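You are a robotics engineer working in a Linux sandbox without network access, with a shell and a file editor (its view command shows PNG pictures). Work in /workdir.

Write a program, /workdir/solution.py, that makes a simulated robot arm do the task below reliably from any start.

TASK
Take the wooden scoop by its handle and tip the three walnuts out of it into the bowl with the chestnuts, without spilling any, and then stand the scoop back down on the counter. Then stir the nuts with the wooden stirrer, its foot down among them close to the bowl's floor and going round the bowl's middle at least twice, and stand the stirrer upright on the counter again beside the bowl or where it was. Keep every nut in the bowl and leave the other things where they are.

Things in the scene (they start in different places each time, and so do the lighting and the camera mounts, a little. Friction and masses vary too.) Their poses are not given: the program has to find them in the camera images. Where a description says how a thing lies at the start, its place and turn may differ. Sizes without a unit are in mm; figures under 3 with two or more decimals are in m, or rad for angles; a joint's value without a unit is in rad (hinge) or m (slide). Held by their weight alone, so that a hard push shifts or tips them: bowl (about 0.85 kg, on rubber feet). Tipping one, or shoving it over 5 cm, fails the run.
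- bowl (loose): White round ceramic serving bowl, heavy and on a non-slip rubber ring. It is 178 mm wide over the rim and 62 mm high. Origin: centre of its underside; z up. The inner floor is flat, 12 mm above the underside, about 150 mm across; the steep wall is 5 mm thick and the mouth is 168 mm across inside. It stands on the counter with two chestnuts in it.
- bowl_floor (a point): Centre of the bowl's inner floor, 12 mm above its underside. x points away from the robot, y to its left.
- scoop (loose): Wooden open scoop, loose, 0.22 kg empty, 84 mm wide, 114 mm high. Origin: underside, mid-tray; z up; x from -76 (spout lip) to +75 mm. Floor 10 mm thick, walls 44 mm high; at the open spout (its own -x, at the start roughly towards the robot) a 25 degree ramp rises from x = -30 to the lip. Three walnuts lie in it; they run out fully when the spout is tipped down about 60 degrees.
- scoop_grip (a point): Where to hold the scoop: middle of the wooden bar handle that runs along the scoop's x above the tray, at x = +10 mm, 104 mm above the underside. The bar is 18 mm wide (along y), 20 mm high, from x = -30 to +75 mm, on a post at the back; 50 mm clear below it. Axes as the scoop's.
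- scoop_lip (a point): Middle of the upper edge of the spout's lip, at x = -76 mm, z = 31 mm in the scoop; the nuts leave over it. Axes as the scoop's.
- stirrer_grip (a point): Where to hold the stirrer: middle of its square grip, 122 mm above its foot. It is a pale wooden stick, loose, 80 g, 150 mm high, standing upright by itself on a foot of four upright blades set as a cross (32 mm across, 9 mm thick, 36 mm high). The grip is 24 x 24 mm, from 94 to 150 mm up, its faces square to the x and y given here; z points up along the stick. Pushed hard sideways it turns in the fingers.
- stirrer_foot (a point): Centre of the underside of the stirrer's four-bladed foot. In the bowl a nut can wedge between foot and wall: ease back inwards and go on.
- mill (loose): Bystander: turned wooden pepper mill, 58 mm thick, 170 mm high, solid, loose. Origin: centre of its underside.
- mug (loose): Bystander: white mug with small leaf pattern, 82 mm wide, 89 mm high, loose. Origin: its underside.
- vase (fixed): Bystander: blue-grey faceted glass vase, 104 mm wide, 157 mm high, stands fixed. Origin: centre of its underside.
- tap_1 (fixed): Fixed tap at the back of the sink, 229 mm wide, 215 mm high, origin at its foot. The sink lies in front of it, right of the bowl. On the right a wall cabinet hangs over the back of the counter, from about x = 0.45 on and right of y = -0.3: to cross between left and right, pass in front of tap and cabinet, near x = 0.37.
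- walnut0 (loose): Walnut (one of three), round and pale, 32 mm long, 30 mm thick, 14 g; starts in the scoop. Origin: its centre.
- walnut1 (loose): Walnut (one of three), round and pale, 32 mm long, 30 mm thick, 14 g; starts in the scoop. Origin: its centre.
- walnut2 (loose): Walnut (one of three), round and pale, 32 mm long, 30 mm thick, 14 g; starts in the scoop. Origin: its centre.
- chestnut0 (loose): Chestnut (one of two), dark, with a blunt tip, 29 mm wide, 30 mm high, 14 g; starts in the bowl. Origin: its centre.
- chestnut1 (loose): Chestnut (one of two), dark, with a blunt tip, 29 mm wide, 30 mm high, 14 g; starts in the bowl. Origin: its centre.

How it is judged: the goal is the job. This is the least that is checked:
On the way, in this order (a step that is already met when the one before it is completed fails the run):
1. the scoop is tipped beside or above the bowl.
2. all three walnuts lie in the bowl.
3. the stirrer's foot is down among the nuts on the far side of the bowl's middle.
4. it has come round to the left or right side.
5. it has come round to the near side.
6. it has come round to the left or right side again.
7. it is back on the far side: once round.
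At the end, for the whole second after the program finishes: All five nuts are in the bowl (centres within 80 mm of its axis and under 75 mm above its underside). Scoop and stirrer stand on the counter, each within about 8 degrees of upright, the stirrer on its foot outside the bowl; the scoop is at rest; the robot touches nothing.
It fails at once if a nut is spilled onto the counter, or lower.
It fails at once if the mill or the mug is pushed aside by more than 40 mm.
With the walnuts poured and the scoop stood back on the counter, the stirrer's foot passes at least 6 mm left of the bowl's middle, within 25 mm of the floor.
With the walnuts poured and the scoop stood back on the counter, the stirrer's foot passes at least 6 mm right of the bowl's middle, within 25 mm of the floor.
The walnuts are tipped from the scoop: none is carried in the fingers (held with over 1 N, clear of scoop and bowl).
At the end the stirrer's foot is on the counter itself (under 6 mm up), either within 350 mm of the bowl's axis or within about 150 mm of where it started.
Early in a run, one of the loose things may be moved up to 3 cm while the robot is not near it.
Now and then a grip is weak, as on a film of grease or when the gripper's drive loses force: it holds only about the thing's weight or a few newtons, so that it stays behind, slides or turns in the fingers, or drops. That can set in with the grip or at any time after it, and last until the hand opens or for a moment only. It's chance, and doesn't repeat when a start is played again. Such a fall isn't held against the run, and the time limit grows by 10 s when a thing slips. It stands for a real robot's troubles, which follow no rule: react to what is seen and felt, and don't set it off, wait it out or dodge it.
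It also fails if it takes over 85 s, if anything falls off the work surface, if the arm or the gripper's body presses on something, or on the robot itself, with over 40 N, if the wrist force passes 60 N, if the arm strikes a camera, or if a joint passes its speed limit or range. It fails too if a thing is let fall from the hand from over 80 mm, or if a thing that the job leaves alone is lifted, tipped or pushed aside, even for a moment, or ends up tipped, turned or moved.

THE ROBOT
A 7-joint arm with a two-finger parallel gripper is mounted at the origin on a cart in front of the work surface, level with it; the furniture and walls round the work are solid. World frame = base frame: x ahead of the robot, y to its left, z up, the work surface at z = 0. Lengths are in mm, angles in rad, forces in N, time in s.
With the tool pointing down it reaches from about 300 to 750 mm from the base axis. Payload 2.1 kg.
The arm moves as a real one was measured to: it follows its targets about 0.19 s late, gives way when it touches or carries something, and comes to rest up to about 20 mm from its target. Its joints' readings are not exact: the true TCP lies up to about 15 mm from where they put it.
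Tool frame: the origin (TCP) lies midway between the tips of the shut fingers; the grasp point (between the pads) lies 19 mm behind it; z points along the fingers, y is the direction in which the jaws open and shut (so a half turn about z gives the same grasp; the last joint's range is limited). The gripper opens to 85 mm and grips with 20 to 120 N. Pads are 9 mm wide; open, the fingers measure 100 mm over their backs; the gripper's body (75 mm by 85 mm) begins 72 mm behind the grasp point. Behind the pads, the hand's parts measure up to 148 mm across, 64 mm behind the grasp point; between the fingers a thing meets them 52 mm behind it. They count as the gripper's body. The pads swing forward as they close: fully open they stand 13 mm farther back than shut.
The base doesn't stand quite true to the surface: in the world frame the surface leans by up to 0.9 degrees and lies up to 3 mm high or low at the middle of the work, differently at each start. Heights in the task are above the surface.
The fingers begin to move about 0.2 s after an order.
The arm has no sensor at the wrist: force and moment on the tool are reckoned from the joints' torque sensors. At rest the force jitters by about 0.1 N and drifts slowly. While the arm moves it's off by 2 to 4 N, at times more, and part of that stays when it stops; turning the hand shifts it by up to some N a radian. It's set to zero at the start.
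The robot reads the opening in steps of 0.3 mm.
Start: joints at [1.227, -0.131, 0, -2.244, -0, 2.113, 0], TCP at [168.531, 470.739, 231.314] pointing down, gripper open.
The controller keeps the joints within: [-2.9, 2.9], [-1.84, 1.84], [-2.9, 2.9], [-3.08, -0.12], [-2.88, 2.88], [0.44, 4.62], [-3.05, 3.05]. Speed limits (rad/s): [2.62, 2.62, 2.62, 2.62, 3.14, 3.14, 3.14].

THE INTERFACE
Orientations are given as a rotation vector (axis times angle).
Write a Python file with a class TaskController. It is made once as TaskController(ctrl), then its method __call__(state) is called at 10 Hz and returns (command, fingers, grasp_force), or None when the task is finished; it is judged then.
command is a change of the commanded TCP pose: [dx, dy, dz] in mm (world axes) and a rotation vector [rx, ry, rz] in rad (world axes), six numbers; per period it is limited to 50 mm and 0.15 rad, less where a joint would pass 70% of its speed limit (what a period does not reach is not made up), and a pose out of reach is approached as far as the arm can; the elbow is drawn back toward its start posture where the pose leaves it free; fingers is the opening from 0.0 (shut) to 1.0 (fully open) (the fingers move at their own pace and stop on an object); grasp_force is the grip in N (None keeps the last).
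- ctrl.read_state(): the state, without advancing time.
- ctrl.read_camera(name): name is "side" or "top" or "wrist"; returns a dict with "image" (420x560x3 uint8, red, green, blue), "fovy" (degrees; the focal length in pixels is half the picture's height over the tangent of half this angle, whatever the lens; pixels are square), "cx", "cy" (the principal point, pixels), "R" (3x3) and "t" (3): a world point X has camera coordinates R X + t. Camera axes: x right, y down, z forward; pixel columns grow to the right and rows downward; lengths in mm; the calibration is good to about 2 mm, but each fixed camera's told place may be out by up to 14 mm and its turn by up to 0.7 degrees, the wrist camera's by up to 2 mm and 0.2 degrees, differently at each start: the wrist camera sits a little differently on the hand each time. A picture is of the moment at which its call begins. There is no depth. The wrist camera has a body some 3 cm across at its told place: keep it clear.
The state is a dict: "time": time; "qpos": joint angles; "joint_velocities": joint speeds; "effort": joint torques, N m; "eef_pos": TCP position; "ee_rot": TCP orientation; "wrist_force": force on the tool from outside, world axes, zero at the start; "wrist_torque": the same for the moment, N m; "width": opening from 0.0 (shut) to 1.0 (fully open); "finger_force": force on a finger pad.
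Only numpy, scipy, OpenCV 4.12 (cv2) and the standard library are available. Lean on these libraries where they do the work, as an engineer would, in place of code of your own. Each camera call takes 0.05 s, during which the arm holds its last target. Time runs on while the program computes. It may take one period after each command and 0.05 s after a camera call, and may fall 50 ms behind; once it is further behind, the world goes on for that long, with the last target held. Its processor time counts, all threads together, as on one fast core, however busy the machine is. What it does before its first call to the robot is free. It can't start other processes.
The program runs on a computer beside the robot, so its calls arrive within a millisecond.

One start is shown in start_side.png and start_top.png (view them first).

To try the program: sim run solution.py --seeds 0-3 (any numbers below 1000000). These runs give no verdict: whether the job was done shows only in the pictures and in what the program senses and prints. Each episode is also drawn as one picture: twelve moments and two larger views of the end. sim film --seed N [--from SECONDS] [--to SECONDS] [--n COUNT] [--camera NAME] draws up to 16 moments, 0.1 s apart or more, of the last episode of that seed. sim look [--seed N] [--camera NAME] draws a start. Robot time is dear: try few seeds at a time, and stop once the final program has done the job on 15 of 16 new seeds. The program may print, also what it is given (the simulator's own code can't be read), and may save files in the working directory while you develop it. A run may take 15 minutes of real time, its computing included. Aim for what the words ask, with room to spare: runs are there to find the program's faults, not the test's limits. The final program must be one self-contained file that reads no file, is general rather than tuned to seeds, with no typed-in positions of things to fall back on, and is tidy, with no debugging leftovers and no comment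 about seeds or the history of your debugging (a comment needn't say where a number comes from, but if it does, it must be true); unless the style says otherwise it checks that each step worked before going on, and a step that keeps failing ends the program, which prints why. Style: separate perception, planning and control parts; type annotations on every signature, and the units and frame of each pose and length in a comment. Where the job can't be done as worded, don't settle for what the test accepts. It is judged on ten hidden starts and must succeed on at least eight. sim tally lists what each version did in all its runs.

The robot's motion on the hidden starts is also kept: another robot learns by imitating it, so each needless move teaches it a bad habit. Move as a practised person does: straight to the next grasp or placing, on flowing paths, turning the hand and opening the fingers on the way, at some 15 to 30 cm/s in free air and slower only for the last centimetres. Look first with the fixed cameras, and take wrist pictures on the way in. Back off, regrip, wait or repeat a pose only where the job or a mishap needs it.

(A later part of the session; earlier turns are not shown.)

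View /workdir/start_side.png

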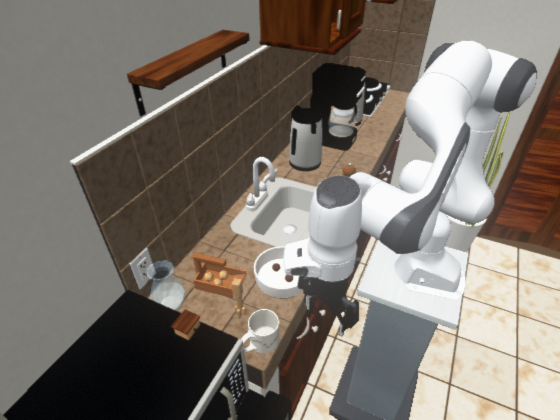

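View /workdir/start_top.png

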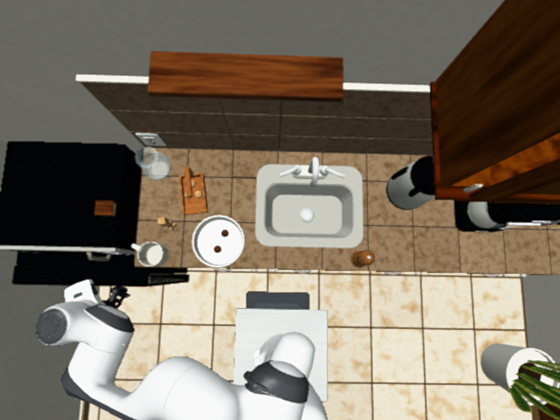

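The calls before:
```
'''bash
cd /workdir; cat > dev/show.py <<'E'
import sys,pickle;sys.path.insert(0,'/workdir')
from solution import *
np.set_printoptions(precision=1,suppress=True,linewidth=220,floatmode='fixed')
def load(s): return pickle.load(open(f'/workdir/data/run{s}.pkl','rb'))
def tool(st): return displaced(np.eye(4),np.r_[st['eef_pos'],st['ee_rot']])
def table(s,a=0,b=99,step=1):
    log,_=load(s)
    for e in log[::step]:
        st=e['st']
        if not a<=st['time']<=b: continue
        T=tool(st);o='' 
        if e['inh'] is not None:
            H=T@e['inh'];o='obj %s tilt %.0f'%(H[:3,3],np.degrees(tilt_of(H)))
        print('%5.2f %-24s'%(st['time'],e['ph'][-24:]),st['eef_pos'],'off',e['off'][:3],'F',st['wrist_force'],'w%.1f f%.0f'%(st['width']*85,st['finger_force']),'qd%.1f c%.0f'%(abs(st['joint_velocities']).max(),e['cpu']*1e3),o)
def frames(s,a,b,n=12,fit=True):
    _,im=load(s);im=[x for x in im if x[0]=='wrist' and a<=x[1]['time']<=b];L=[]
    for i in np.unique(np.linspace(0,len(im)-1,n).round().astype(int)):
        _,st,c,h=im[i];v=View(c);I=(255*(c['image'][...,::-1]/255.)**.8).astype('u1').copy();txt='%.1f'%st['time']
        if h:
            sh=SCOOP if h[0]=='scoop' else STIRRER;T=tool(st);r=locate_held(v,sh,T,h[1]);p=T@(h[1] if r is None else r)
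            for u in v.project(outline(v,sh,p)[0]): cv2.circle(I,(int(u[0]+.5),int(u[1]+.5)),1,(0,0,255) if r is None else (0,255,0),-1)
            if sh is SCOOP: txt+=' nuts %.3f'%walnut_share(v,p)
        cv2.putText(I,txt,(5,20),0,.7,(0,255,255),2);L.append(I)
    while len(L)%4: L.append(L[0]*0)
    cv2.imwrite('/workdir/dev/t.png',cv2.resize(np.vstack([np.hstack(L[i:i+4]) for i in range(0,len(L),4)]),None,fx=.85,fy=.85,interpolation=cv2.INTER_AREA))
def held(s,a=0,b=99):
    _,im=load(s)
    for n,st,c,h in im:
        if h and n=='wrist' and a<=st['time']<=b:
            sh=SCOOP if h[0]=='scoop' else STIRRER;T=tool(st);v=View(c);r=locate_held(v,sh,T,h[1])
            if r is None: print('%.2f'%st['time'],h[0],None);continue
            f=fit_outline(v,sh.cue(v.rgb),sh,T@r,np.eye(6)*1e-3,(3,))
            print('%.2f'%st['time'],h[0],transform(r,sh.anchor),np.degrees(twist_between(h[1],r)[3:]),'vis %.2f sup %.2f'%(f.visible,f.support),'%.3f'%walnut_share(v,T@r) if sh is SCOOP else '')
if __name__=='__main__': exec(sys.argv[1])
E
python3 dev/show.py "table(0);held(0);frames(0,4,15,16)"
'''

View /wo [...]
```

```text
 0.00 take/travel              [168.4 470.4 228.3] off [-0.0  0.0  0.0] F [0.0 0.0 0.0] w85.1 f0 qd0.0 c222 
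 0.25 take/travel              [168.5 470.4 228.3] off [ 0.3 -0.1 -0.0] F [-0.2  0.0  0.0] w85.1 f0 qd0.0 c3 
 0.35 take/travel              [170.5 469.7 228.3] off [ 1.0 -0.4 -0.1] F [-1.5 -0.1  0.3] w85.1 f0 qd0.1 c25 
 0.50 take/travel              [184.9 464.2 228.3] off [ 1.1 -0.5 -0.2] F [-1.2 -0.1 -1.3] w64.3 f0 qd0.2 c2 
 0.60 take/travel              [202.8 456.9 228.0] off [ 1.2 -0.5 -0.2] F [-1.3  0.5 -1.3] w52.2 f0 qd0.3 c52 
 0.75 take/travel              [242.0 440.5 226.4] off [ 1.2 -0.5 -0.3] F [ 1.1  0.6 -1.1] w51.9 f0 qd0.3 c1 
 0.85 take/travel              [266.6 429.5 224.5] off [ 1.2 -0.5 -0.3] F [1.1 0.2 0.6] w51.9 f0 qd0.3 c137 
 1.06 take/travel              [310.2 406.4 218.4] off [ 1.5 -0.4 -0.3] F [ 2.1 -0.6 -0.7] w51.9 f0 qd0.2 c104 
 1.21 take/travel              [332.3 397.0 216.7] off [ 2.0 -0.4 -0.3] F [ 1.5  0.1 -0.6] w51.9 f0 qd0.2 c1 
 1.31 take/travel              [353.1 389.0 216.3] off [ 2.5 -0.4 -0.3] F [-0.3 -0.1  0.4] w51.9 f0 qd0.3 c102 
 1.46 take/travel              [392.6 371.7 215.0] off [ 2.6 -0.3 -0.3] F [ 3.2 -1.3 -0.5] w51.9 f0 qd0.3 c3 
 1.56 take/travel              [417.3 360.9 213.8] off [ 2.7 -0.1 -0.4] F [ 1.0 -1.0 -0.5] w51.9 f0 qd0.4 c77 
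 1.71 take/travel              [455.7 345.1 212.7] off [ 2.8  0.1 -0.4] F [ 2.3 -1.8 -0.7] w51.9 f0 qd0.4 c6 
 1.81 take/travel              [479.0 337.1 212.4] off [ 2.9  0.3 -0.4] F [ 2.5 -2.0 -0.8] w51.9 f0 qd0.5 c105 
 1.96 take/travel              [517.5 325.1 212.6] off [ 3.0  0.4 -0.4] F [ 3.6 -1.5 -0.6] w51.9 f0 qd0.5 c0 
 2.06 take/travel              [541.6 318.0 212.2] off [ 3.1  0.5 -0.4] F [ 2.1 -2.0 -1.4] w51.9 f0 qd0.6 c46 
 2.21 take/travel              [580.3 304.6 211.7] off [ 3.1  0.6 -0.4] F [ 2.3 -1.9 -0.2] w51.9 f0 qd0.6 c0 
 2.31 take/travel              [601.0 295.9 210.4] off [ 3.1  0.8 -0.4] F [ 2.8 -2.1  0.2] w51.9 f0 qd0.6 c60 
 2.46 take/travel              [626.1 283.9 207.8] off [ 3.1  1.1 -0.3] F [ 3.7 -3.5 -0.1] w51.9 f0 qd0.3 c0 
 2.56 take/travel              [633.6 279.3 203.0] off [2.5 2.1 0.1] F [ 4.1 -3.9  0.3] w51.9 f0 qd0.2 c47 
 2.71 take/travel              [632.9 276.8 189.9] off [2.4 2.6 0.3] F [ 3.7 -3.9 -0.7] w51.9 f0 qd0.1 c2 
 2.81 take/travel              [631.9 278.6 180.5] off [ 2.3  2.9 -0.1] F [ 2.8 -3.9 -0.2] w51.9 f0 qd0.2 c44 
 2.96 take/travel              [632.8 281.6 162.3] off [ 2.1  3.0 -0.3] F [ 3.7 -3.2  0.4] w51.9 f0 qd0.2 c2 
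 3.06 take/travel              [633.5 282.2 149.2] off [ 1.7  2.9 -0.6] F [ 5.2 -2.6 -0.5] w51.9 f0 qd0.3 c60 
 3.21 take/travel              [633.3 281.0 128.5] off [ 1.4  2.9 -0.6] F [ 3.5 -4.2 -1.1] w51.9 f0 qd0.2 c3 
 3.31 take/settle              [633.1 280.5 117.9] off [ 1.0  2.9 -0.5] F [ 3.2 -3.8 -0.3] w51.9 f0 qd0.2 c1 
 3.41 take/settle              [632.6 280.5 108.8] off [ 0.6  3.0 -0.3] F [ 2.1 -3.7 -0.2] w51.9 f0 qd0.2 c1 
 3.51 take/settle              [631.8 280.9 101.8] off [ 0.3  3.0 -0.0] F [ 1.8 -2.8  0.0] w51.9 f0 qd0.1 c0 
 3.61 take                     [631.1 281.4  97.4] off [ 0.3  3.0 -0.0] F [ 1.8 -3.1 -0.8] w51.9 f0 qd0.1 c1 
 3.71 take                     [630.5 282.1  95.3] off [ 0.3  3.0 -0.0] F [ 1.9 -3.3 -0.6] w51.9 f0 qd0.1 c0 
 3.81 take                     [630.3 282.7  94.8] off [ 0.3  3.0 -0.0] F [ 2.1 -3.4 -0.6] w51.9 f0 qd0.1 c1 
 3.91 take                     [630.4 283.2  94.7] off [ 0.3  3.0 -0.0] F [ 2.2 -3.4 -0.5] w38.6 f0 qd0.1 c0 
 4.01 take                     [630.2 283.7  94.4] off [ 0.3  3.0 -0.0] F [ 1.9 -3.2 -0.4] w23.7 f0 qd0.1 c3 
 4.11 take                     [630.5 284.0  94.6] off [ 0.3  3.0 -0.0] F [ 2.0 -2.9  1.9] w14.9 f98 qd0.1 c3 
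 4.21 pour/carry/travel        [630.5 284.0  94.6] off [-0.1  2.2  0.3] F [ 1.4 -3.4  2.5] w14.9 f98 qd0.0 c35 obj [618.6 285.3  11.0] tilt 1
 4.36 pour/carry/travel        [630.5 284.0  94.6] off [-0.4  1.8  0.6] F [ 2.0 -3.2  1.0] w14.9 f98 qd0.0 c5 obj [618.6 285.3  11.0] tilt 1
 4.46 pour/carry/travel        [630.6 283.9  94.9] off [-0.7  1.2  2.1] F [ 2.2 -3.3 -3.2] w14.9 f98 qd0.0 c41 obj [618.8 285.2  11.2] tilt 1
 4.61 pour/carry/travel        [631.4 284.9  98.3] off [-0.9  1.0  3.2] F [ 1.5 -3.1 -4.6] w14.9 f98 qd0.1 c3 obj [620.0 286.3  14.6] tilt 1
 4.71 pour/carry/travel        [632.6 286.0 107.8] off [-1.1  0.7  4.8] F [ 2.5 -3.0 -4.6] w14.9 f98 qd0.3 c27 obj [621.5 287.6  24.1] tilt 2
 4.86 pour/carry/travel        [632.4 286.2 136.2] off [-1.3  0.4  5.8] F [ 3.4 -3.5 -3.3] w14.9 f98 qd0.3 c5 obj [621.4 288.3  52.5] tilt 2
 4.96 pour/carry/travel        [629.7 283.7 154.4] off [-2.1 -0.1  6.4] F [ 3.0 -2.6 -3.5] w14.9 f98 qd0.4 c33 obj [618.9 286.4  70.7] tilt 2
 5.11 pour/carry/travel        [618.1 273.9 170.1] off [-2.4 -0.3  6.4] F [ 3.1 -3.6 -2.1] w14.9 f98 qd0.5 c3 obj [607.5 277.5  86.4] tilt 2
 5.21 pour/carry/travel        [603.5 263.0 171.3] off [-2.9 -0.7  6.5] F [ 2.7 -4.2 -1.9] w14.9 f98 qd0.7 c35 obj [592.1 266.8  87.7] tilt 1
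 5.36 pour/carry/travel        [574.4 241.9 168.0] off [-3.2 -0.8  6.6] F [ 2.6 -4.1 -3.6] w14.9 f98 qd0.7 c0 obj [561.1 245.7  84.7] tilt 0
 5.46 pour/carry/travel        [557.3 229.7 167.0] off [-3.6 -1.0  6.8] F [ 3.2 -4.9 -3.4] w14.9 f98 qd0.7 c38 obj [543.6 234.0  83.7] tilt 1
 5.61 pour/carry/travel        [530.2 211.3 166.1] off [-3.8 -1.1  6.9] F [ 1.9 -4.9 -3.6] w14.9 f98 qd0.6 c3 obj [516.4 216.3  82.9] tilt 1
 5.71 pour/carry/travel        [515.1 201.2 166.7] off [-4.2 -1.2  7.1] F [ 3.7 -6.4 -3.9] w14.9 f98 qd0.7 c34 obj [501.9 206.3  83.5] tilt 1
 5.86 pour/carry/travel        [495.9 188.3 168.0] off [-4.5 -1.2  7.3] F [ 2.7 -5.4 -3.7] w14.9 f98 qd0.5 c0 obj [484.9 192.6  84.4] tilt 2
 5.96 pour/carry/travel        [489.1 183.9 169.9] off [-5.0 -0.9  7.6] F [ 3.6 -7.5 -3.1] w14.9 f98 qd0.8 c33 obj [481.0 186.6  85.9] tilt 4
 6.11 pour/carry/travel        [480.0 187.2 172.3] off [-5.0 -0.8  7.8] F [ 2.2 -4.3 -3.9] w14.9 f98 qd0.6 c3 obj [477.0 187.1  87.9] tilt 8
 6.21 pour/carry/travel        [476.0 190.2 173.8] off [-4.9 -0.9  8.0] F [ 3.9 -5.9 -3.0] w14.9 f98 qd1.0 c29 obj [476.6 187.9  89.4] tilt 11
 6.36 pour/carry/travel        [468.9 195.7 175.1] off [-4.7 -1.2  8.3] F [ 2.8 -4.6 -2.6] w14.9 f98 qd0.6 c3 obj [475.1 190.2  91.1] tilt 15
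 6.46 pour/carry/travel        [465.7 197.2 176.3] off [-4.3 -1.4  8.6] F [ 3.1 -5.2 -1.6] w14.9 f98 qd1.0 c39 obj [475.5 189.5  92.8] tilt 18
 6.61 pour/carry/travel        [459.5 200.3 177.4] off [-4.0 -1.6  8.8] F [ 1.9 -5.0 -1.8] w14.9 f98 qd0.6 c3 obj [474.7 189.5  95.0] tilt 22
 6.71 pour/carry/travel        [456.7 202.5 178.3] off [-3.7 -2.0  9.1] F [ 3.2 -4.5 -1.3] w14.9 f98 qd1.0 c31 obj [475.6 190.0  97.0] tilt 25
 6.86 pour/carry/travel        [450.5 208.9 177.5] off [-3.4 -2.4  9.4] F [ 1.2 -4.1 -1.9] w14.9 f98 qd0.6 c3 obj [474.9 194.6  97.9] tilt 29
 6.96 pour/carry/travel        [446.9 212.1 176.8] off [-2.9 -3.0  9.9] F [ 1.7 -5.0 -0.4] w14.9 f98 qd0.9 c29 obj [474.5 196.3  98.5] tilt 31
 7.11 pour/carry/travel        [439.2 215.1 175.6] off [-2.5 -3.5 10.3] F [ 0.6 -4.0 -0.8] w14.9 f98 qd0.6 c5 obj [471.6 196.5  99.9] tilt 36
 7.21 pour/carry/travel        [435.5 215.0 177.0] off [-2.0 -3.6 10.5] F [ 2.3 -3.9 -0.5] w14.9 f98 qd0.8 c40 obj [471.1 194.2 103.3] tilt 38
 7.36 pour/carry/travel        [428.8 215.4 179.6] off [-1.6 -3.6 10.6] F [ 1.5 -5.0 -0.6] w14.9 f98 qd0.5 c6 obj [469.2 191.7 109.3] tilt 43
 7.46 pour/carry/travel        [425.3 215.7 181.5] off [-1.1 -3.2 10.3] F [ 2.7 -6.0 -0.4] w14.9 f98 qd0.7 c32 obj [468.6 189.9 113.8] tilt 46
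 7.61 pour/carry/travel        [418.0 218.7 181.5] off [-0.7 -2.9 10.1] F [ 2.2 -3.6  0.0] w14.9 f98 qd0.5 c4 obj [465.5 190.1 117.9] tilt 50
 7.71 pour/carry/travel        [413.5 219.6 180.8] off [-0.1 -2.2  9.8] F [ 2.8 -3.7  0.1] w14.9 f98 qd0.7 c34 obj [463.6 189.2 120.0] tilt 53
 7.86 pour/wait                [405.1 221.2 178.1] off [ 0.4 -1.7  9.7] F [ 1.9 -4.0  0.6] w14.9 f98 qd0.5 c0 obj [458.9 188.3 121.9] tilt 58
 7.96 pour/wait                [401.2 222.7 176.9] off [ 1.4 -0.5  9.7] F [ 1.3 -4.6  0.7] w14.9 f98 qd0.6 c30 obj [457.0 188.5 123.5] tilt 60
 8.11 pour/wait                [397.4 226.9 174.6] off [2.3 0.5 9.9] F [ 1.4 -3.5  0.7] w14.9 f98 qd0.3 c3 obj [455.3 191.5 124.3] tilt 63
 8.21 pour/wait                [396.7 230.1 172.4] off [ 4.0  1.4 10.9] F [ 0.8 -4.0  1.2] w14.9 f98 qd0.2 c38 obj [455.1 194.4 122.9] tilt 63
 8.36 pour/carry/travel        [398.2 233.1 171.4] off [ 4.8  1.8 11.7] F [ 0.5 -4.6  1.7] w14.9 f98 qd0.1 c8 obj [456.9 197.2 122.5] tilt 64
 8.46 pour/carry/travel        [400.0 233.9 172.1] off [ 5.3  2.1 12.5] F [ 0.4 -4.4  1.9] w14.9 f98 qd0.2 c36 obj [458.8 198.0 123.4] tilt 64
 8.61 pour/carry/travel        [403.1 233.4 173.9] off [ 5.4  2.2 12.9] F [ 0.2 -4.3  1.3] w14.9 f98 qd0.1 c4 obj [461.9 197.3 125.2] tilt 64
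 8.71 pour/carry/travel        [406.3 233.1 172.8] off [ 5.3  2.0 13.6] F [-0.6 -4.1  1.2] w14.9 f98 qd0.4 c37 obj [464.5 197.3 123.1] tilt 63
 8.86 pour/carry/travel        [416.5 232.7 169.4] off [ 5.2  1.8 13.9] F [ 0.8 -4.0  1.0] w14.9 f98 qd0.6 c6 obj [472.0 199.0 115.4] tilt 59
 8.96 pour/carry/travel        [422.8 230.5 168.4] off [ 5.0  1.4 14.5] F [-0.8 -4.6 -0.1] w14.9 f98 qd1.0 c35 obj [474.5 198.4 109.9] tilt 55
 9.11 pour/carry/travel        [436.5 223.6 174.7] off [ 4.8  1.2 14.7] F [ 1.5 -5.7  0.2] w14.9 f98 qd0.8 c5 obj [482.2 195.1 109.7] tilt 49
 9.21 pour/carry/travel        [442.5 218.2 179.2] off [ 4.4  1.0 14.7] F [ 1.2 -4.8  0.7] w14.9 f98 qd1.2 c43 obj [483.8 192.1 110.3] tilt 45
 9.36 pour/carry/travel        [450.6 209.1 184.0] off [ 4.2  1.0 14.6] F [ 4.0 -4.5  0.5] w14.9 f98 qd0.9 c5 obj [485.1 187.5 110.0] tilt 38
 9.46 pour/carry/travel        [452.4 203.9 184.3] off [ 4.3  1.1 14.4] F [ 1.0 -5.3 -0.7] w14.9 f98 qd1.4 c33 obj [481.9 185.1 107.5] tilt 34
 9.61 pour/carry/travel        [459.1 197.5 185.4] off [ 4.3  1.2 14.2] F [ 2.6 -6.2 -0.4] w14.9 f98 qd1.0 c5 obj [481.0 183.5 105.0] tilt 27
 9.71 pour/carry/travel        [461.4 193.6 185.4] off [ 4.7  1.5 13.8] F [ 1.3 -6.3 -1.8] w14.9 f98 qd1.5 c33 obj [477.9 182.9 103.3] tilt 23
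 9.86 pour/carry/travel        [468.3 187.9 187.6] off [ 4.9  1.7 13.4] F [ 2.9 -6.7 -0.3] w14.9 f98 qd1.0 c4 obj [477.4 182.5 103.8] tilt 16
 9.96 pour/carry/travel        [475.0 188.5 188.2] off [ 5.3  1.9 12.6] F [ 1.2 -7.8 -0.6] w14.9 f98 qd1.3 c34 obj [480.3 186.4 103.9] tilt 13
10.11 pour/carry/travel        [493.5 195.6 188.3] off [ 5.4  2.1 12.2] F [ 2.4 -5.5 -0.4] w14.9 f98 qd0.8 c2 obj [494.9 197.1 103.9] tilt 10
10.21 pour/carry/travel        [508.1 204.3 187.3] off [ 5.7  2.2 11.7] F [ 1.7 -6.2 -2.7] w14.9 f98 qd1.1 c31 obj [507.9 207.0 102.9] tilt 8
10.36 pour/carry/travel        [534.5 221.1 185.7] off [ 5.8  2.3 11.5] F [ 2.9 -5.6 -1.1] w14.9 f98 qd0.7 c5 obj [531.9 224.3 101.4] tilt 7
10.46 pour/carry/travel        [550.9 231.0 183.8] off [ 6.0  2.4 11.1] F [ 2.6 -3.7 -3.6] w14.9 f98 qd1.0 c30 obj [546.5 234.1  99.5] tilt 6
10.61 ur/put_down/carry/travel [578.7 246.4 182.7] off [ 6.1  2.5 10.9] F [ 4.0 -4.4 -1.8] w14.9 f98 qd0.8 c2 obj [572.1 249.2  98.6] tilt 4
10.71 ur/put_down/carry/travel [595.1 256.0 181.6] off [ 6.2  2.7 10.7] F [ 2.9 -4.5 -1.6] w14.9 f98 qd0.9 c29 obj [587.5 258.2  97.5] tilt 4
10.86 ur/put_down/carry/travel [618.1 271.6 179.1] off [ 6.3  2.9 10.4] F [ 3.3 -2.6 -0.9] w14.9 f98 qd0.6 c2 obj [609.9 273.2  95.1] tilt 4
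10.96 ur/put_down/carry/travel [627.8 278.6 173.3] off [6.0 3.1 9.7] F [ 4.0 -2.5 -2.4] w14.9 f98 qd0.4 c32 obj [619.6 279.8  89.3] tilt 4
11.11 ur/put_down/carry/travel [631.7 282.5 157.2] off [5.9 3.2 9.4] F [ 2.7 -3.8 -3.6] w14.9 f98 qd0.2 c1 obj [622.4 282.9  73.3] tilt 3
11.21 pour/put_down            [630.3 282.1 144.9] off [5.9 3.4 9.0] F [ 2.1 -3.6 -3.5] w14.9 f98 qd0.2 c2 obj [619.8 282.0  61.2] tilt 2
11.31 pour/put_down            [630.0 282.1 131.9] off [6.0 3.6 8.6] F [ 1.7 -3.7 -3.6] w14.9 f98 qd0.2 c0 obj [618.9 281.8  48.2] tilt 2
11.41 pour/put_down            [630.9 282.2 119.7] off [5.9 3.8 8.3] F [ 2.2 -3.3 -3.8] w14.9 f98 qd0.2 c0 obj [619.4 281.9  36.0] tilt 2
11.51 pour/put_down            [631.6 282.4 109.6] off [5.8 4.0 8.1] F [ 2.5 -3.2 -4.2] w14.9 f98 qd0.1 c2 obj [620.0 282.2  26.0] tilt 2
11.61 pour/put_down            [632.1 282.7 102.6] off [5.5 4.3 8.1] F [ 2.6 -2.9 -3.3] w14.9 f98 qd0.1 c1 obj [620.3 282.5  19.0] tilt 2
11.71 pour/put_down            [632.5 283.1  98.6] off [5.5 4.3 8.1] F [ 3.2 -3.2 -3.1] w14.9 f98 qd0.1 c0 obj [620.7 283.1  15.0] tilt 1
11.81 pour/put_down            [632.9 283.7  96.3] off [5.5 4.3 8.1] F [ 3.3 -3.2 -3.0] w14.9 f98 qd0.1 c3 obj [621.1 284.0  12.7] tilt 1
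11.91 pour/put_down/let_go     [633.5 284.2  94.9] off [5.5 4.3 8.1] F [ 3.4 -3.6 -0.5] w14.9 f98 qd0.1 c0 
12.01 pour/put_down/let_go     [634.2 284.5  94.9] off [5.5 4.3 8.1] F [ 3.7 -3.6 -1.7] w14.9 f98 qd0.0 c1 
12.11 pour/put_down/let_go     [634.2 284.5  94.8] off [5.5 4.3 8.1] F [ 3.6 -3.6 -1.5] w14.9 f98 qd0.0 c0 
12.21 pour/put_down/let_go     [634.4 284.8  95.2] off [5.5 4.3 8.1] F [ 3.7 -3.4 -0.6] w28.2 f0 qd0.0 c0 
12.31 take/travel              [634.8 285.2  95.6] off [4.3 3.9 7.6] F [ 3.4 -3.0 -0.6] w43.0 f0 qd0.0 c16 
12.46 take/travel              [634.8 285.7  95.7] off [3.5 3.6 7.3] F [ 3.2 -3.0 -0.8] w51.9 f0 qd0.0 c2 
12.56 take/travel              [635.4 286.1  97.1] off [2.3 3.0 7.4] F [ 3.4 -2.8 -1.3] w51.9 f0 qd0.0 c14 
12.71 take/travel              [638.9 287.9 107.0] off [1.6 2.7 7.7] F [ 3.7 -2.9 -1.1] w56.0 f0 qd0.1 c2 
12.81 take/travel              [639.9 288.4 119.7] off [0.8 2.4 8.2] F [ 4.1 -2.2 -1.9] w56.0 f0 qd0.4 c12 
12.96 take/travel              [640.0 288.9 151.2] off [0.4 2.2 8.5] F [ 3.8 -4.5  0.4] w56.0 f0 qd0.4 c1 
13.06 take/travel              [638.4 289.5 173.1] off [-0.2  1.8  8.5] F [ 4.5 -4.0  0.3] w56.0 f0 qd0.4 c14 
13.21 take/travel              [633.0 295.9 202.3] off [-0.7  1.5  8.3] F [ 3.4 -4.7  1.0] w56.0 f0 qd0.2 c0 
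13.31 take/travel              [627.2 306.6 213.6] off [-1.5  1.3  7.8] F [ 3.3 -6.4  0.7] w56.0 f0 qd0.4 c68 
13.46 take/travel              [606.2 335.9 218.2] off [-1.8  1.2  7.6] F [ 1.7 -2.6  0.5] w56.0 f0 qd0.5 c3 
13.56 take/travel              [587.4 356.5 216.7] off [-2.1  0.9  7.4] F [ 3.5 -3.7 -0.5] w56.0 f0 qd0.8 c40 
13.71 take/travel              [555.3 387.5 216.3] off [-2.3  0.6  7.4] F [ 2.7 -2.8 -0.6] w56.0 f0 qd0.6 c2 
13.81 take/travel              [537.2 401.1 217.4] off [-2.5 -0.2  7.3] F [ 3.1 -2.9  1.1] w56.0 f0 qd0.6 c39 
13.96 take/travel              [514.6 413.6 214.3] off [-2.6 -1.0  7.0] F [-0.4 -2.0  1.5] w56.0 f0 qd0.3 c0 
14.06 take/travel              [508.1 416.1 207.5] off [-2.4 -1.8  6.0] F [ 1.7 -1.1  1.3] w56.0 f0 qd0.3 c50 
14.21 take/travel              [505.2 412.9 189.7] off [-2.0 -2.0  5.2] F [ 2.2 -3.3  0.4] w56.0 f0 qd0.3 c3 
14.31 take/travel              [505.6 410.9 177.4] off [-1.5 -2.0  4.1] F [ 2.1 -3.3  1.1] w56.0 f0 qd0.3 c40 
14.46 take/travel              [506.8 409.1 156.4] off [-1.2 -1.8  3.5] F [ 2.8 -4.7 -0.1] w56.0 f0 qd0.2 c3 
< truncated lines 120-148 >
...[-1.7 -2.4  1.7] F [ 1.6 -3.0 -0.8] w22.2 f78 qd0.2 c23 obj [394.4 234.0  45.3] tilt 1
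17.96 stir/circle              [400.6 232.1 137.6] off [-1.7 -2.4  1.7] F [ 2.8 -3.3 -0.8] w22.2 f78 qd0.1 c0 obj [395.8 234.1  36.0] tilt 1
18.06 stir/circle              [401.0 232.5 133.6] off [-1.7 -2.4  1.7] F [ 3.5 -3.2 -0.1] w22.2 f78 qd0.1 c22 obj [396.1 234.4  32.1] tilt 1
18.21 stir/circle              [401.0 233.5 130.8] off [-1.7 -2.4  1.7] F [ 3.2 -3.3 -0.6] w22.2 f78 qd0.0 c1 obj [396.0 235.4  29.2] tilt 1
18.31 stir/circle              [400.3 235.0 130.5] off [-1.7 -2.4  1.7] F [ 3.5 -4.2 -0.6] w22.2 f78 qd0.1 c28 obj [395.4 236.8  28.9] tilt 1
18.46 stir/circle              [398.0 239.6 130.9] off [-1.7 -2.4  1.7] F [ 3.6 -4.4  0.3] w22.2 f78 qd0.1 c0 obj [393.3 241.5  29.3] tilt 1
18.56 stir/circle              [396.3 242.6 131.0] off [-1.7 -2.4  1.7] F [ 3.3 -4.5  0.4] w22.2 f78 qd0.1 c26 obj [391.6 244.5  29.4] tilt 1
18.71 stir/circle              [393.3 246.7 130.7] off [-1.7 -2.4  1.7] F [ 2.9 -3.6  0.0] w22.2 f78 qd0.1 c3 obj [388.7 248.6  29.1] tilt 1
18.81 stir/circle              [390.5 246.4 129.1] off [-1.7 -2.4  1.7] F [ 3.3 -2.8 -0.3] w22.2 f78 qd0.1 c34 obj [385.6 248.1  27.5] tilt 1
18.96 stir/circle              [385.6 240.6 127.0] off [-1.7 -2.4  1.7] F [ 6.5 -3.3 -1.1] w22.2 f78 qd0.1 c0 obj [380.4 242.2  25.4] tilt 0
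19.06 stir/circle              [386.5 236.2 129.1] off [-1.7 -2.4  1.7] F [ 6.8 -3.1 -0.8] w22.2 f78 qd0.2 c28 obj [382.0 238.3  27.5] tilt 1
19.21 stir/circle              [389.7 224.8 132.1] off [-1.7 -2.4  1.7] F [ 4.8 -2.5 -0.2] w22.2 f78 qd0.1 c0 obj [385.8 227.2  30.5] tilt 1
19.31 stir/circle              [391.6 216.9 131.8] off [-1.7 -2.4  1.7] F [ 2.0 -3.3 -1.2] w22.2 f78 qd0.2 c28 obj [387.5 219.0  30.2] tilt 1
19.46 stir/circle              [397.0 206.7 131.6] off [-1.7 -2.4  1.7] F [ 3.0 -4.1 -1.1] w22.2 f78 qd0.1 c3 obj [392.7 208.6  30.0] tilt 1
19.56 stir/circle              [401.2 204.4 132.4] off [-1.7 -2.4  1.7] F [ 3.5 -3.6 -0.5] w22.2 f78 qd0.1 c89 obj [397.2 206.4  30.8] tilt 1
19.71 stir/circle              [411.0 208.3 134.6] off [-1.7 -2.4  1.7] F [ 3.2 -3.4  0.8] w22.2 f78 qd0.2 c2 obj [407.5 210.3  32.9] tilt 1
19.81 stir/circle              [417.5 212.8 134.9] off [-1.7 -2.4  1.7] F [ 3.1 -4.2  0.2] w22.2 f78 qd0.3 c88 obj [414.3 214.8  33.3] tilt 1
19.96 stir/circle              [424.6 224.3 134.1] off [-1.7 -2.4  1.7] F [ 3.1 -3.3  0.5] w22.2 f78 qd0.2 c1 obj [421.6 225.9  32.5] tilt 2
20.06 stir/circle              [425.5 232.3 132.7] off [-1.7 -2.4  1.7] F [ 3.8 -2.8  0.3] w22.2 f78 qd0.2 c88 obj [422.5 233.8  31.0] tilt 2
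20.21 stir/circle              [420.7 245.9 130.6] off [-1.7 -2.4  1.7] F [ 3.2 -2.7 -0.2] w22.2 f78 qd0.2 c0 obj [417.6 247.5  29.0] tilt 2
20.31 stir/circle              [416.0 253.4 130.3] off [-1.7 -2.4  1.7] F [ 3.2 -3.7 -0.4] w22.2 f78 qd0.2 c91 obj [413.0 255.2  28.6] tilt 2
20.46 stir/circle              [407.9 261.8 128.6] off [-1.7 -2.4  1.7] F [ 3.8 -3.5 -0.7] w22.2 f78 qd0.1 c2 obj [404.7 263.7  26.9] tilt 2
20.56 stir/circle              [401.8 261.7 126.5] off [-1.7 -2.4  1.7] F [ 4.7 -3.4 -0.7] w22.2 f78 qd0.2 c94 obj [398.1 263.5  24.9] tilt 1
20.71 stir/circle              [391.3 254.7 124.9] off [-1.7 -2.4  1.7] F [ 4.1 -3.0 -1.3] w22.2 f78 qd0.2 c0 obj [387.2 256.0  23.2] tilt 1
20.81 stir/circle              [385.4 248.9 125.4] off [-1.7 -2.4  1.7] F [ 2.6 -2.8  0.1] w22.2 f78 qd0.3 c27 obj [381.3 250.2  23.8] tilt 1
20.96 stir/circle              [380.2 236.7 126.8] off [-1.7 -2.4  1.7] F [ 2.6 -3.3 -0.6] w22.2 f78 qd0.2 c0 obj [376.2 238.3  25.2] tilt 1
21.06 stir/circle              [380.6 228.1 128.1] off [-1.7 -2.4  1.7] F [ 1.6 -3.3 -0.6] w22.2 f78 qd0.2 c23 obj [376.6 229.8  26.4] tilt 1
21.21 stir/circle              [387.3 214.4 129.6] off [-1.7 -2.4  1.7] F [ 2.8 -3.3  1.3] w22.2 f78 qd0.2 c3 obj [383.3 216.0  28.0] tilt 1
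21.31 stir/circle              [391.5 207.5 129.8] off [-1.7 -2.4  1.7] F [ 1.6 -2.8 -0.2] w22.2 f78 qd0.2 c90 obj [387.4 209.0  28.2] tilt 1
21.46 stir/circle              [399.9 202.7 132.3] off [-1.7 -2.4  1.7] F [ 2.4 -2.7 -0.3] w22.2 f78 qd0.1 c2 obj [396.3 204.3  30.7] tilt 1
21.56 stir/circle              [406.3 204.6 134.1] off [-1.7 -2.4  1.7] F [ 2.8 -3.3 -1.4] w22.2 f78 qd0.2 c24 obj [403.0 206.2  32.5] tilt 1
21.71 stir/circle              [417.6 211.3 135.4] off [-1.7 -2.4  1.7] F [ 3.2 -3.2 -1.0] w22.2 f78 qd0.2 c0 obj [414.8 213.1  33.8] tilt 2
21.81 stir/circle              [422.9 217.6 134.7] off [-1.7 -2.4  1.7] F [ 4.2 -3.0 -0.6] w22.2 f78 qd0.2 c33 obj [420.1 219.2  33.0] tilt 2
21.96 stir/circle              [426.1 230.9 132.9] off [-1.7 -2.4  1.7] F [ 3.2 -2.7 -0.3] w22.2 f78 qd0.2 c2 obj [423.3 232.2  31.2] tilt 2
22.06 stir/circle              [424.5 239.4 131.4] off [-1.7 -2.4  1.7] F [ 3.2 -3.3  0.1] w22.2 f78 qd0.2 c33 obj [421.6 240.7  29.7] tilt 2
22.21 stir/circle              [416.9 252.4 130.2] off [-1.7 -2.4  1.7] F [ 2.9 -2.6 -0.7] w22.2 f78 qd0.2 c0 obj [414.0 254.1  28.6] tilt 2
22.31 stir/circle              [412.2 258.7 129.7] off [-1.7 -2.4  1.7] F [ 3.2 -2.6 -0.2] w22.2 f78 qd0.2 c98 obj [409.3 260.6  28.1] tilt 2
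22.46 stir/circle              [402.7 261.8 126.9] off [-1.7 -2.4  1.7] F [ 3.4 -1.9 -0.2] w22.2 f78 qd0.1 c2 obj [399.3 263.6  25.2] tilt 1
22.56 stir/circle              [396.5 258.5 125.5] off [-1.7 -2.4  1.7] F [ 3.9 -3.2 -0.8] w22.2 f78 qd0.2 c93 obj [392.7 260.0  23.8] tilt 1
22.71 stir/circle              [386.4 249.9 125.2] off [-1.7 -2.4  1.7] F [ 3.3 -3.5 -1.6] w22.2 f78 qd0.2 c4 obj [382.5 251.1  23.6] tilt 1
22.81 stir/circle              [382.2 242.8 126.2] off [-1.7 -2.4  1.7] F [ 3.2 -1.8 -0.6] w22.2 f78 qd0.2 c28 obj [378.3 244.1  24.6] tilt 1
22.96 stir/circle              [381.1 228.7 127.8] off [-1.7 -2.4  1.7] F [ 2.8 -3.6 -0.3] w22.2 f78 qd0.1 c2 obj [377.3 230.2  26.2] tilt 1
23.06 stir/circle              [384.0 220.2 129.0] off [-1.7 -2.4  1.7] F [ 2.2 -4.8  0.3] w22.2 f78 qd0.2 c84 obj [380.2 221.6  27.4] tilt 1
23.21 stir/circle              [391.1 207.8 129.6] off [-1.7 -2.4  1.7] F [ 2.4 -3.6 -0.3] w22.2 f78 qd0.2 c0 obj [387.1 209.1  27.9] tilt 1
23.31 stir/circle              [395.7 203.3 130.7] off [-1.7 -2.4  1.7] F [ 2.1 -3.6 -0.7] w22.2 f78 qd0.1 c80 obj [391.9 204.6  29.1] tilt 1
23.46 stir/carry/travel        [405.8 203.9 133.9] off [-0.5 -1.6  1.5] F [ 2.5 -3.5  0.2] w22.2 f78 qd0.2 c2 obj [402.7 205.4  32.3] tilt 1
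23.56 stir/carry/travel        [412.7 207.7 135.1] off [ 1.2 -0.1  0.8] F [ 3.1 -3.9 -0.3] w22.2 f78 qd0.3 c80 obj [409.9 209.3  33.4] tilt 2
23.71 stir/carry/travel        [424.4 216.9 137.4] off [1.9 0.8 0.6] F [ 2.2 -5.0 -0.6] w22.2 f78 qd0.3 c1 obj [422.0 219.0  35.7] tilt 2
23.81 stir/carry/travel        [430.4 223.8 142.2] off [1.9 1.4 1.3] F [ 2.9 -4.2 -2.0] w22.2 f78 qd0.3 c94 obj [428.1 226.4  40.5] tilt 2
23.96 stir/carry/travel        [438.4 232.9 162.1] off [1.8 1.5 1.7] F [ 3.1 -3.1 -2.0] w22.2 f78 qd0.5 c0 obj [435.6 235.3  60.5] tilt 2
24.06 stir/carry/travel        [443.3 240.4 179.2] off [1.3 1.6 2.5] F [ 3.3 -5.0 -2.7] w22.2 f78 qd0.5 c30 obj [440.6 242.7  77.6] tilt 2
24.21 stir/carry/travel        [450.8 260.7 205.7] off [1.1 1.8 2.6] F [ 3.7 -4.2  0.7] w22.2 f78 qd0.4 c0 obj [449.0 263.2 104.0] tilt 2
24.31 stir/carry/travel        [455.7 277.7 217.0] off [1.2 2.2 2.2] F [ 2.7 -6.0  0.9] w22.2 f78 qd0.6 c30 obj [454.6 280.4 115.3] tilt 3
24.46 stir/carry/travel        [466.3 313.2 223.5] off [1.3 2.4 1.9] F [ 1.4 -3.9  0.2] w22.2 f78 qd0.7 c0 obj [465.1 316.4 121.8] tilt 3
24.56 ir/put_down/carry/travel [474.3 336.9 222.2] off [1.7 2.8 1.5] F [ 2.1 -2.4  0.2] w22.2 f78 qd0.9 c28 obj [472.4 340.4 120.6] tilt 3
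24.71 ir/put_down/carry/travel [489.0 374.6 219.5] off [2.0 2.9 1.4] F [ 1.9 -2.0  0.2] w22.2 f78 qd0.8 c2 obj [486.0 378.5 117.9] tilt 2
24.81 ir/put_down/carry/travel [497.4 393.1 215.1] off [2.5 3.1 1.4] F [ 2.5 -2.1  0.3] w22.2 f78 qd0.6 c31 obj [493.8 397.1 113.5] tilt 2
24.96 ir/put_down/carry/travel [506.5 410.8 204.1] off [2.9 2.9 1.6] F [ 2.8 -2.5 -0.2] w22.2 f78 qd0.3 c2 obj [502.3 414.8 102.5] tilt 2
25.06 ir/put_down/carry/travel [508.0 413.1 193.3] off [3.2 2.7 2.0] F [ 3.1 -3.5 -0.1] w22.2 f78 qd0.2 c22 obj [503.0 416.3  91.8] tilt 1
25.21 ir/put_down/carry/travel [507.5 410.7 174.8] off [3.4 2.8 2.1] F [ 2.3 -3.2 -1.6] w22.2 f78 qd0.2 c2 obj [501.3 412.3  73.2] tilt 0
25.31 stir/put_down            [509.4 411.2 164.4] off [3.5 2.7 2.1] F [ 2.6 -3.0  0.0] w22.2 f78 qd0.2 c0 obj [503.2 412.4  62.9] tilt 0
25.41 stir/put_down            [511.3 412.1 152.3] off [3.3 2.6 1.9] F [ 4.1 -3.4 -0.1] w22.2 f78 qd0.3 c0 obj [505.4 413.4  50.7] tilt 0
25.51 stir/put_down            [512.1 412.6 139.4] off [3.1 2.4 1.9] F [ 2.7 -3.7  0.4] w22.2 f78 qd0.2 c0 obj [506.3 413.9  37.8] tilt 0
25.61 stir/put_down            [512.3 412.8 128.2] off [2.8 2.2 2.0] F [ 3.4 -3.8 -0.5] w22.2 f78 qd0.2 c2 obj [506.4 414.0  26.6] tilt 0
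25.71 stir/put_down            [512.3 413.0 120.3] off [2.5 1.9 2.3] F [ 2.8 -3.7  0.6] w22.2 f78 qd0.1 c0 obj [506.5 414.1  18.7] tilt 0
25.81 stir/put_down            [512.3 413.0 115.6] off [2.5 1.9 2.3] F [ 2.6 -3.7  0.9] w22.2 f78 qd0.1 c2 obj [506.7 414.2  14.1] tilt 0
25.91 stir/put_down            [512.8 413.3 113.9] off [2.5 1.9 2.3] F [ 2.8 -3.4  1.8] w22.2 f78 qd0.1 c2 obj [507.6 414.6  12.3] tilt 0
26.01 stir/put_down/let_go     [513.2 413.7 113.8] off [2.5 1.9 2.3] F [ 2.0 -4.2  5.2] w22.2 f79 qd0.1 c2 
26.11 stir/put_down/let_go     [513.6 413.9 113.8] off [2.5 1.9 2.3] F [ 2.2 -4.1  5.1] w22.2 f79 qd0.0 c0 
26.21 stir/put_down/let_go     [513.6 414.0 113.9] off [2.5 1.9 2.3] F [ 2.5 -3.9  3.3] w22.2 f79 qd0.0 c0 
26.31 stir/put_down/let_go     [513.6 413.7 113.8] off [2.5 1.9 2.3] F [ 2.6 -4.0  1.9] w35.4 f0 qd0.0 c2 
26.41 run/travel               [514.0 413.3 113.8] off [1.8 1.4 2.2] F [ 2.4 -4.1  1.9] w50.3 f0 qd0.0 c0 
26.51 run/travel               [514.3 413.0 113.8] off [1.1 1.1 2.0] F [ 2.4 -4.2  1.9] w56.0 f0 qd0.0 c0 
26.61 run/travel               [514.4 412.8 113.9] off [0.4 0.8 1.9] F [ 2.4 -4.3  1.5] w56.0 f0 qd0.0 c2 
26.71 run/travel               [514.8 413.2 115.6] off [-0.1  0.5  2.2] F [ 2.2 -4.1  0.5] w56.0 f0 qd0.1 c0 
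26.81 run/settle               [516.5 414.8 122.6] off [-0.5  0.3  2.6] F [ 3.0 -4.5 -0.1] w56.0 f0 qd0.2 c1 
26.91 run/settle               [517.7 415.6 136.0] off [-0.9  0.1  3.0] F [ 2.7 -4.0 -0.4] w56.0 f0 qd0.3 c2 
27.01 run/settle               [517.7 415.1 154.0] off [-1.5 -0.3  3.7] F [ 3.1 -3.4  0.4] w56.0 f0 qd0.3 c0 
27.11 run/settle               [516.9 414.5 171.9] off [-2.3 -0.7  4.4] F [ 4.1 -3.5  0.4] w56.0 f0 qd0.3 c0 
27.21                          [515.4 414.0 184.5] off [-2.3 -0.7  4.4] F [ 3.0 -3.0  1.3] w56.0 f0 qd0.2 c0 
4.46 scoop [ -2.2  -0.4 -21.0] [0.1 0.0 0.0] vis 0.84 sup 0.94 0.074
4.71 scoop [ -2.1  -0.4 -21.1] [0.1 0.0 0.1] vis 0.84 sup 0.95 0.077
4.96 scoop [ -2.9  -0.3 -21.6] [0.3 0.7 0.0] vis 0.84 sup 0.95 0.075
5.21 scoop [ -2.4  -0.4 -21.3] [0.2 0.2 0.1] vis 0.84 sup 0.96 0.063
5.46 scoop [ -2.0  -0.4 -20.9] [0.2 0.0 0.0] vis 0.84 sup 0.95 0.063
5.71 scoop [ -2.1  -0.3 -20.7] [0.3 0.1 0.1] vis 0.84 sup 0.93 0.041
5.96 scoop [ -1.9  -0.3 -20.6] [ 0.3 -0.0  0.1] vis 0.84 sup 0.95 0.034
6.21 scoop [ -1.8  -0.5 -20.7] [ 0.2 -0.3  0.0] vis 0.84 sup 0.93 0.083
6.46 scoop [ -1.3  -0.6 -20.5] [ 0.2 -0.6  0.0] vis 0.84 sup 0.95 0.150
6.71 scoop [ -1.7  -0.6 -20.8] [ 0.1 -0.4 -0.0] vis 0.84 sup 0.87 0.115
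6.96 scoop [ -2.1  -0.4 -21.1] [ 0.2 -0.0  0.1] vis 0.84 sup 0.89 0.082
7.21 scoop [ -2.2  -0.3 -21.3] [ 0.3 -0.5  0.0] vis 0.84 sup 0.89 0.020
7.46 scoop [ -2.5  -0.2 -21.4] [ 0.4 -0.3  0.1] vis 0.84 sup 0.95 0.000
7.71 scoop [ -2.6  -0.3 -21.7] [ 0.4 -0.4  0.1] vis 0.84 sup 0.95 0.000
7.96 scoop [ -3.0  -0.1 -22.0] [ 0.5 -0.2  0.1] vis 0.84 sup 0.95 0.000
8.21 scoop [ -2.6  -0.2 -21.9] [ 0.4 -0.5  0.1] vis 0.84 sup 0.96 0.000
8.46 scoop [ -2.6  -0.2 -21.9] [ 0.4 -0.5  0.1] vis 0.84 sup 0.95 0.000
8.71 scoop [ -2.5  -0.3 -21.7] [ 0.4 -0.6  0.1] vis 0.84 sup 0.95 0.000
8.96 scoop [ -2.9  -0.2 -21.8] [ 0.4 -0.3  0.2] vis 0.84 sup 0.96 0.000
9.21 scoop [ -2.9  -0.2 -21.6] [ 0.4 -0.1  0.1] vis 0.84 sup 0.96 0.000
9.46 scoop [ -2.4  -0.3 -21.2] [ 0.4 -0.3  0.1] vis 0.83 sup 0.96 0.000
9.71 scoop [ -1.4  -0.6 -20.7] [ 0.2 -1.0  0.0] vis 0.83 sup 0.96 0.000
9.96 scoop [ -1.5  -0.5 -20.6] [ 0.2 -0.9  0.0] vis 0.83 sup 0.95 0.000
10.21 scoop [ -1.8  -0.5 -20.8] [ 0.3 -0.7  0.0] vis 0.83 sup 0.95 0.000
10.46 scoop [ -1.7  -0.5 -21.1] [ 0.2 -0.7  0.0] vis 0.84 sup 0.94 0.000
10.71 scoop [ -2.5  -0.5 -21.2] [ 0.2 -0.2  0.1] vis 0.84 sup 0.95 0.000
10.96 scoop [ -2.9  -0.4 -21.6] [0.3 0.2 0.1] vis 0.84 sup 0.97 0.000
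15.81 stirrer [ -1.8  -0.5 -21.3] [-0.0  0.0  0.2] vis 0.90 sup 0.89 
16.06 stirrer [ -2.9  -0.1 -22.9] [ 0.2  0.6 -0.3] vis 0.89 sup 0.83 
16.31 stirrer [ -2.1  -0.4 -22.0] [ 0.1  0.3 -0.4] vis 0.91 sup 0.82 
16.56 stirrer [ -2.1  -0.4 -21.9] [ 0.1  0.2 -0.4] vis 0.90 sup 0.88 
16.81 stirrer [ -3.1  -0.0 -23.2] [0.1 0.7 0.1] vis 0.88 sup 0.79 
17.06 stirrer [ -2.1  -0.4 -22.0] [ 0.1  0.3 -0.4] vis 0.89 sup 0.83 
17.31 stirrer None
17.56 stirrer [ -4.2   0.3 -24.7] [0.0 1.3 0.4] vis 0.88 sup 0.78 
17.81 stirrer [ -2.6  -0.2 -22.6] [ 0.1  0.5 -0.1] vis 0.89 sup 0.79 
18.06 stirrer [ -2.4  -0.4 -22.2] [ 0.2  0.4 -0.0] vis 0.89 sup 0.78 
18.31 stirrer [ -2.2  -0.5 -22.0] [ 0.1  0.0 -0.3] vis 0.90 sup 0.77 
18.56 stirrer [ -1.3  -0.8 -20.7] [-0.1 -0.2 -0.1] vis 0.90 sup 0.79 
18.81 stirrer [ -2.9  -0.2 -23.0] [ 0.2  0.7 -0.2] vis 0.88 sup 0.76 
19.06 stirrer [ -3.7   0.1 -24.1] [ 0.2  1.1 -0.0] vis 0.88 sup 0.78 
19.31 stirrer [ -1.6  -0.6 -21.1] [-0.1 -0.1  0.1] vis 0.89 sup 0.71 
19.56 stirrer None
19.81 stirrer [ -3.1  -0.1 -23.2] [0.0 0.8 0.2] vis 0.88 sup 0.77 
20.06 stirrer [ -2.2  -0.4 -22.0] [ 0.0  0.5 -0.0] vis 0.89 sup 0.78 
20.31 stirrer None
20.56 stirrer None
20.81 stirrer [ -3.5   0.1 -23.9] [0.0 0.9 0.3] vis 0.88 sup 0.76 
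21.06 stirrer [ -2.2  -0.3 -22.0] [-0.1  0.4  0.5] vis 0.89 sup 0.80 
21.31 stirrer None
21.56 stirrer [ -3.2  -0.2 -23.4] [ 0.2  0.7 -0.7] vis 0.88 sup 0.79 
21.81 stirrer [ -1.9  -0.4 -21.5] [-0.2  0.2  0.6] vis 0.89 sup 0.78 
22.06 stirrer [ -2.5  -0.2 -22.3] [-0.0  0.4 -0.4] vis 0.89 sup 0.76 
22.31 stirrer [ -3.4  -0.1 -23.7] [ 0.3  0.8 -0.4] vis 0.88 sup 0.72 
22.56 stirrer [ -1.9  -0.5 -21.5] [ 0.0 -0.0 -0.4] vis 0.89 sup 0.73 
22.81 stirrer [ -1.7  -0.5 -21.4] [-0.1 -0.0 -0.1] vis 0.89 sup 0.76 
23.06 stirrer None
23.31 stirrer None
23.56 stirrer [ -2.2  -0.6 -21.9] [ 0.3  0.1 -0.6] vis 0.89 sup 0.72 
23.81 stirrer None
24.06 stirrer [ -1.9  -0.5 -21.8] [ 0.0  0.2 -0.4] vis 0.89 sup 0.77 
24.31 stirrer [ -2.2  -0.4 -22.1] [ 0.2  0.4 -0.2] vis 0.89 sup 0.81 
24.56 stirrer [ -3.5   0.0 -23.8] [0.2 0.9 0.1] vis 0.88 sup 0.89 
24.81 stirrer [ -2.5  -0.4 -22.4] [ 0.2  0.4 -0.5] vis 0.90 sup 0.84 
25.06 stirrer [ -2.2  -0.4 -22.0] [ 0.1  0.2 -0.2] vis 0.91 sup 0.84
```

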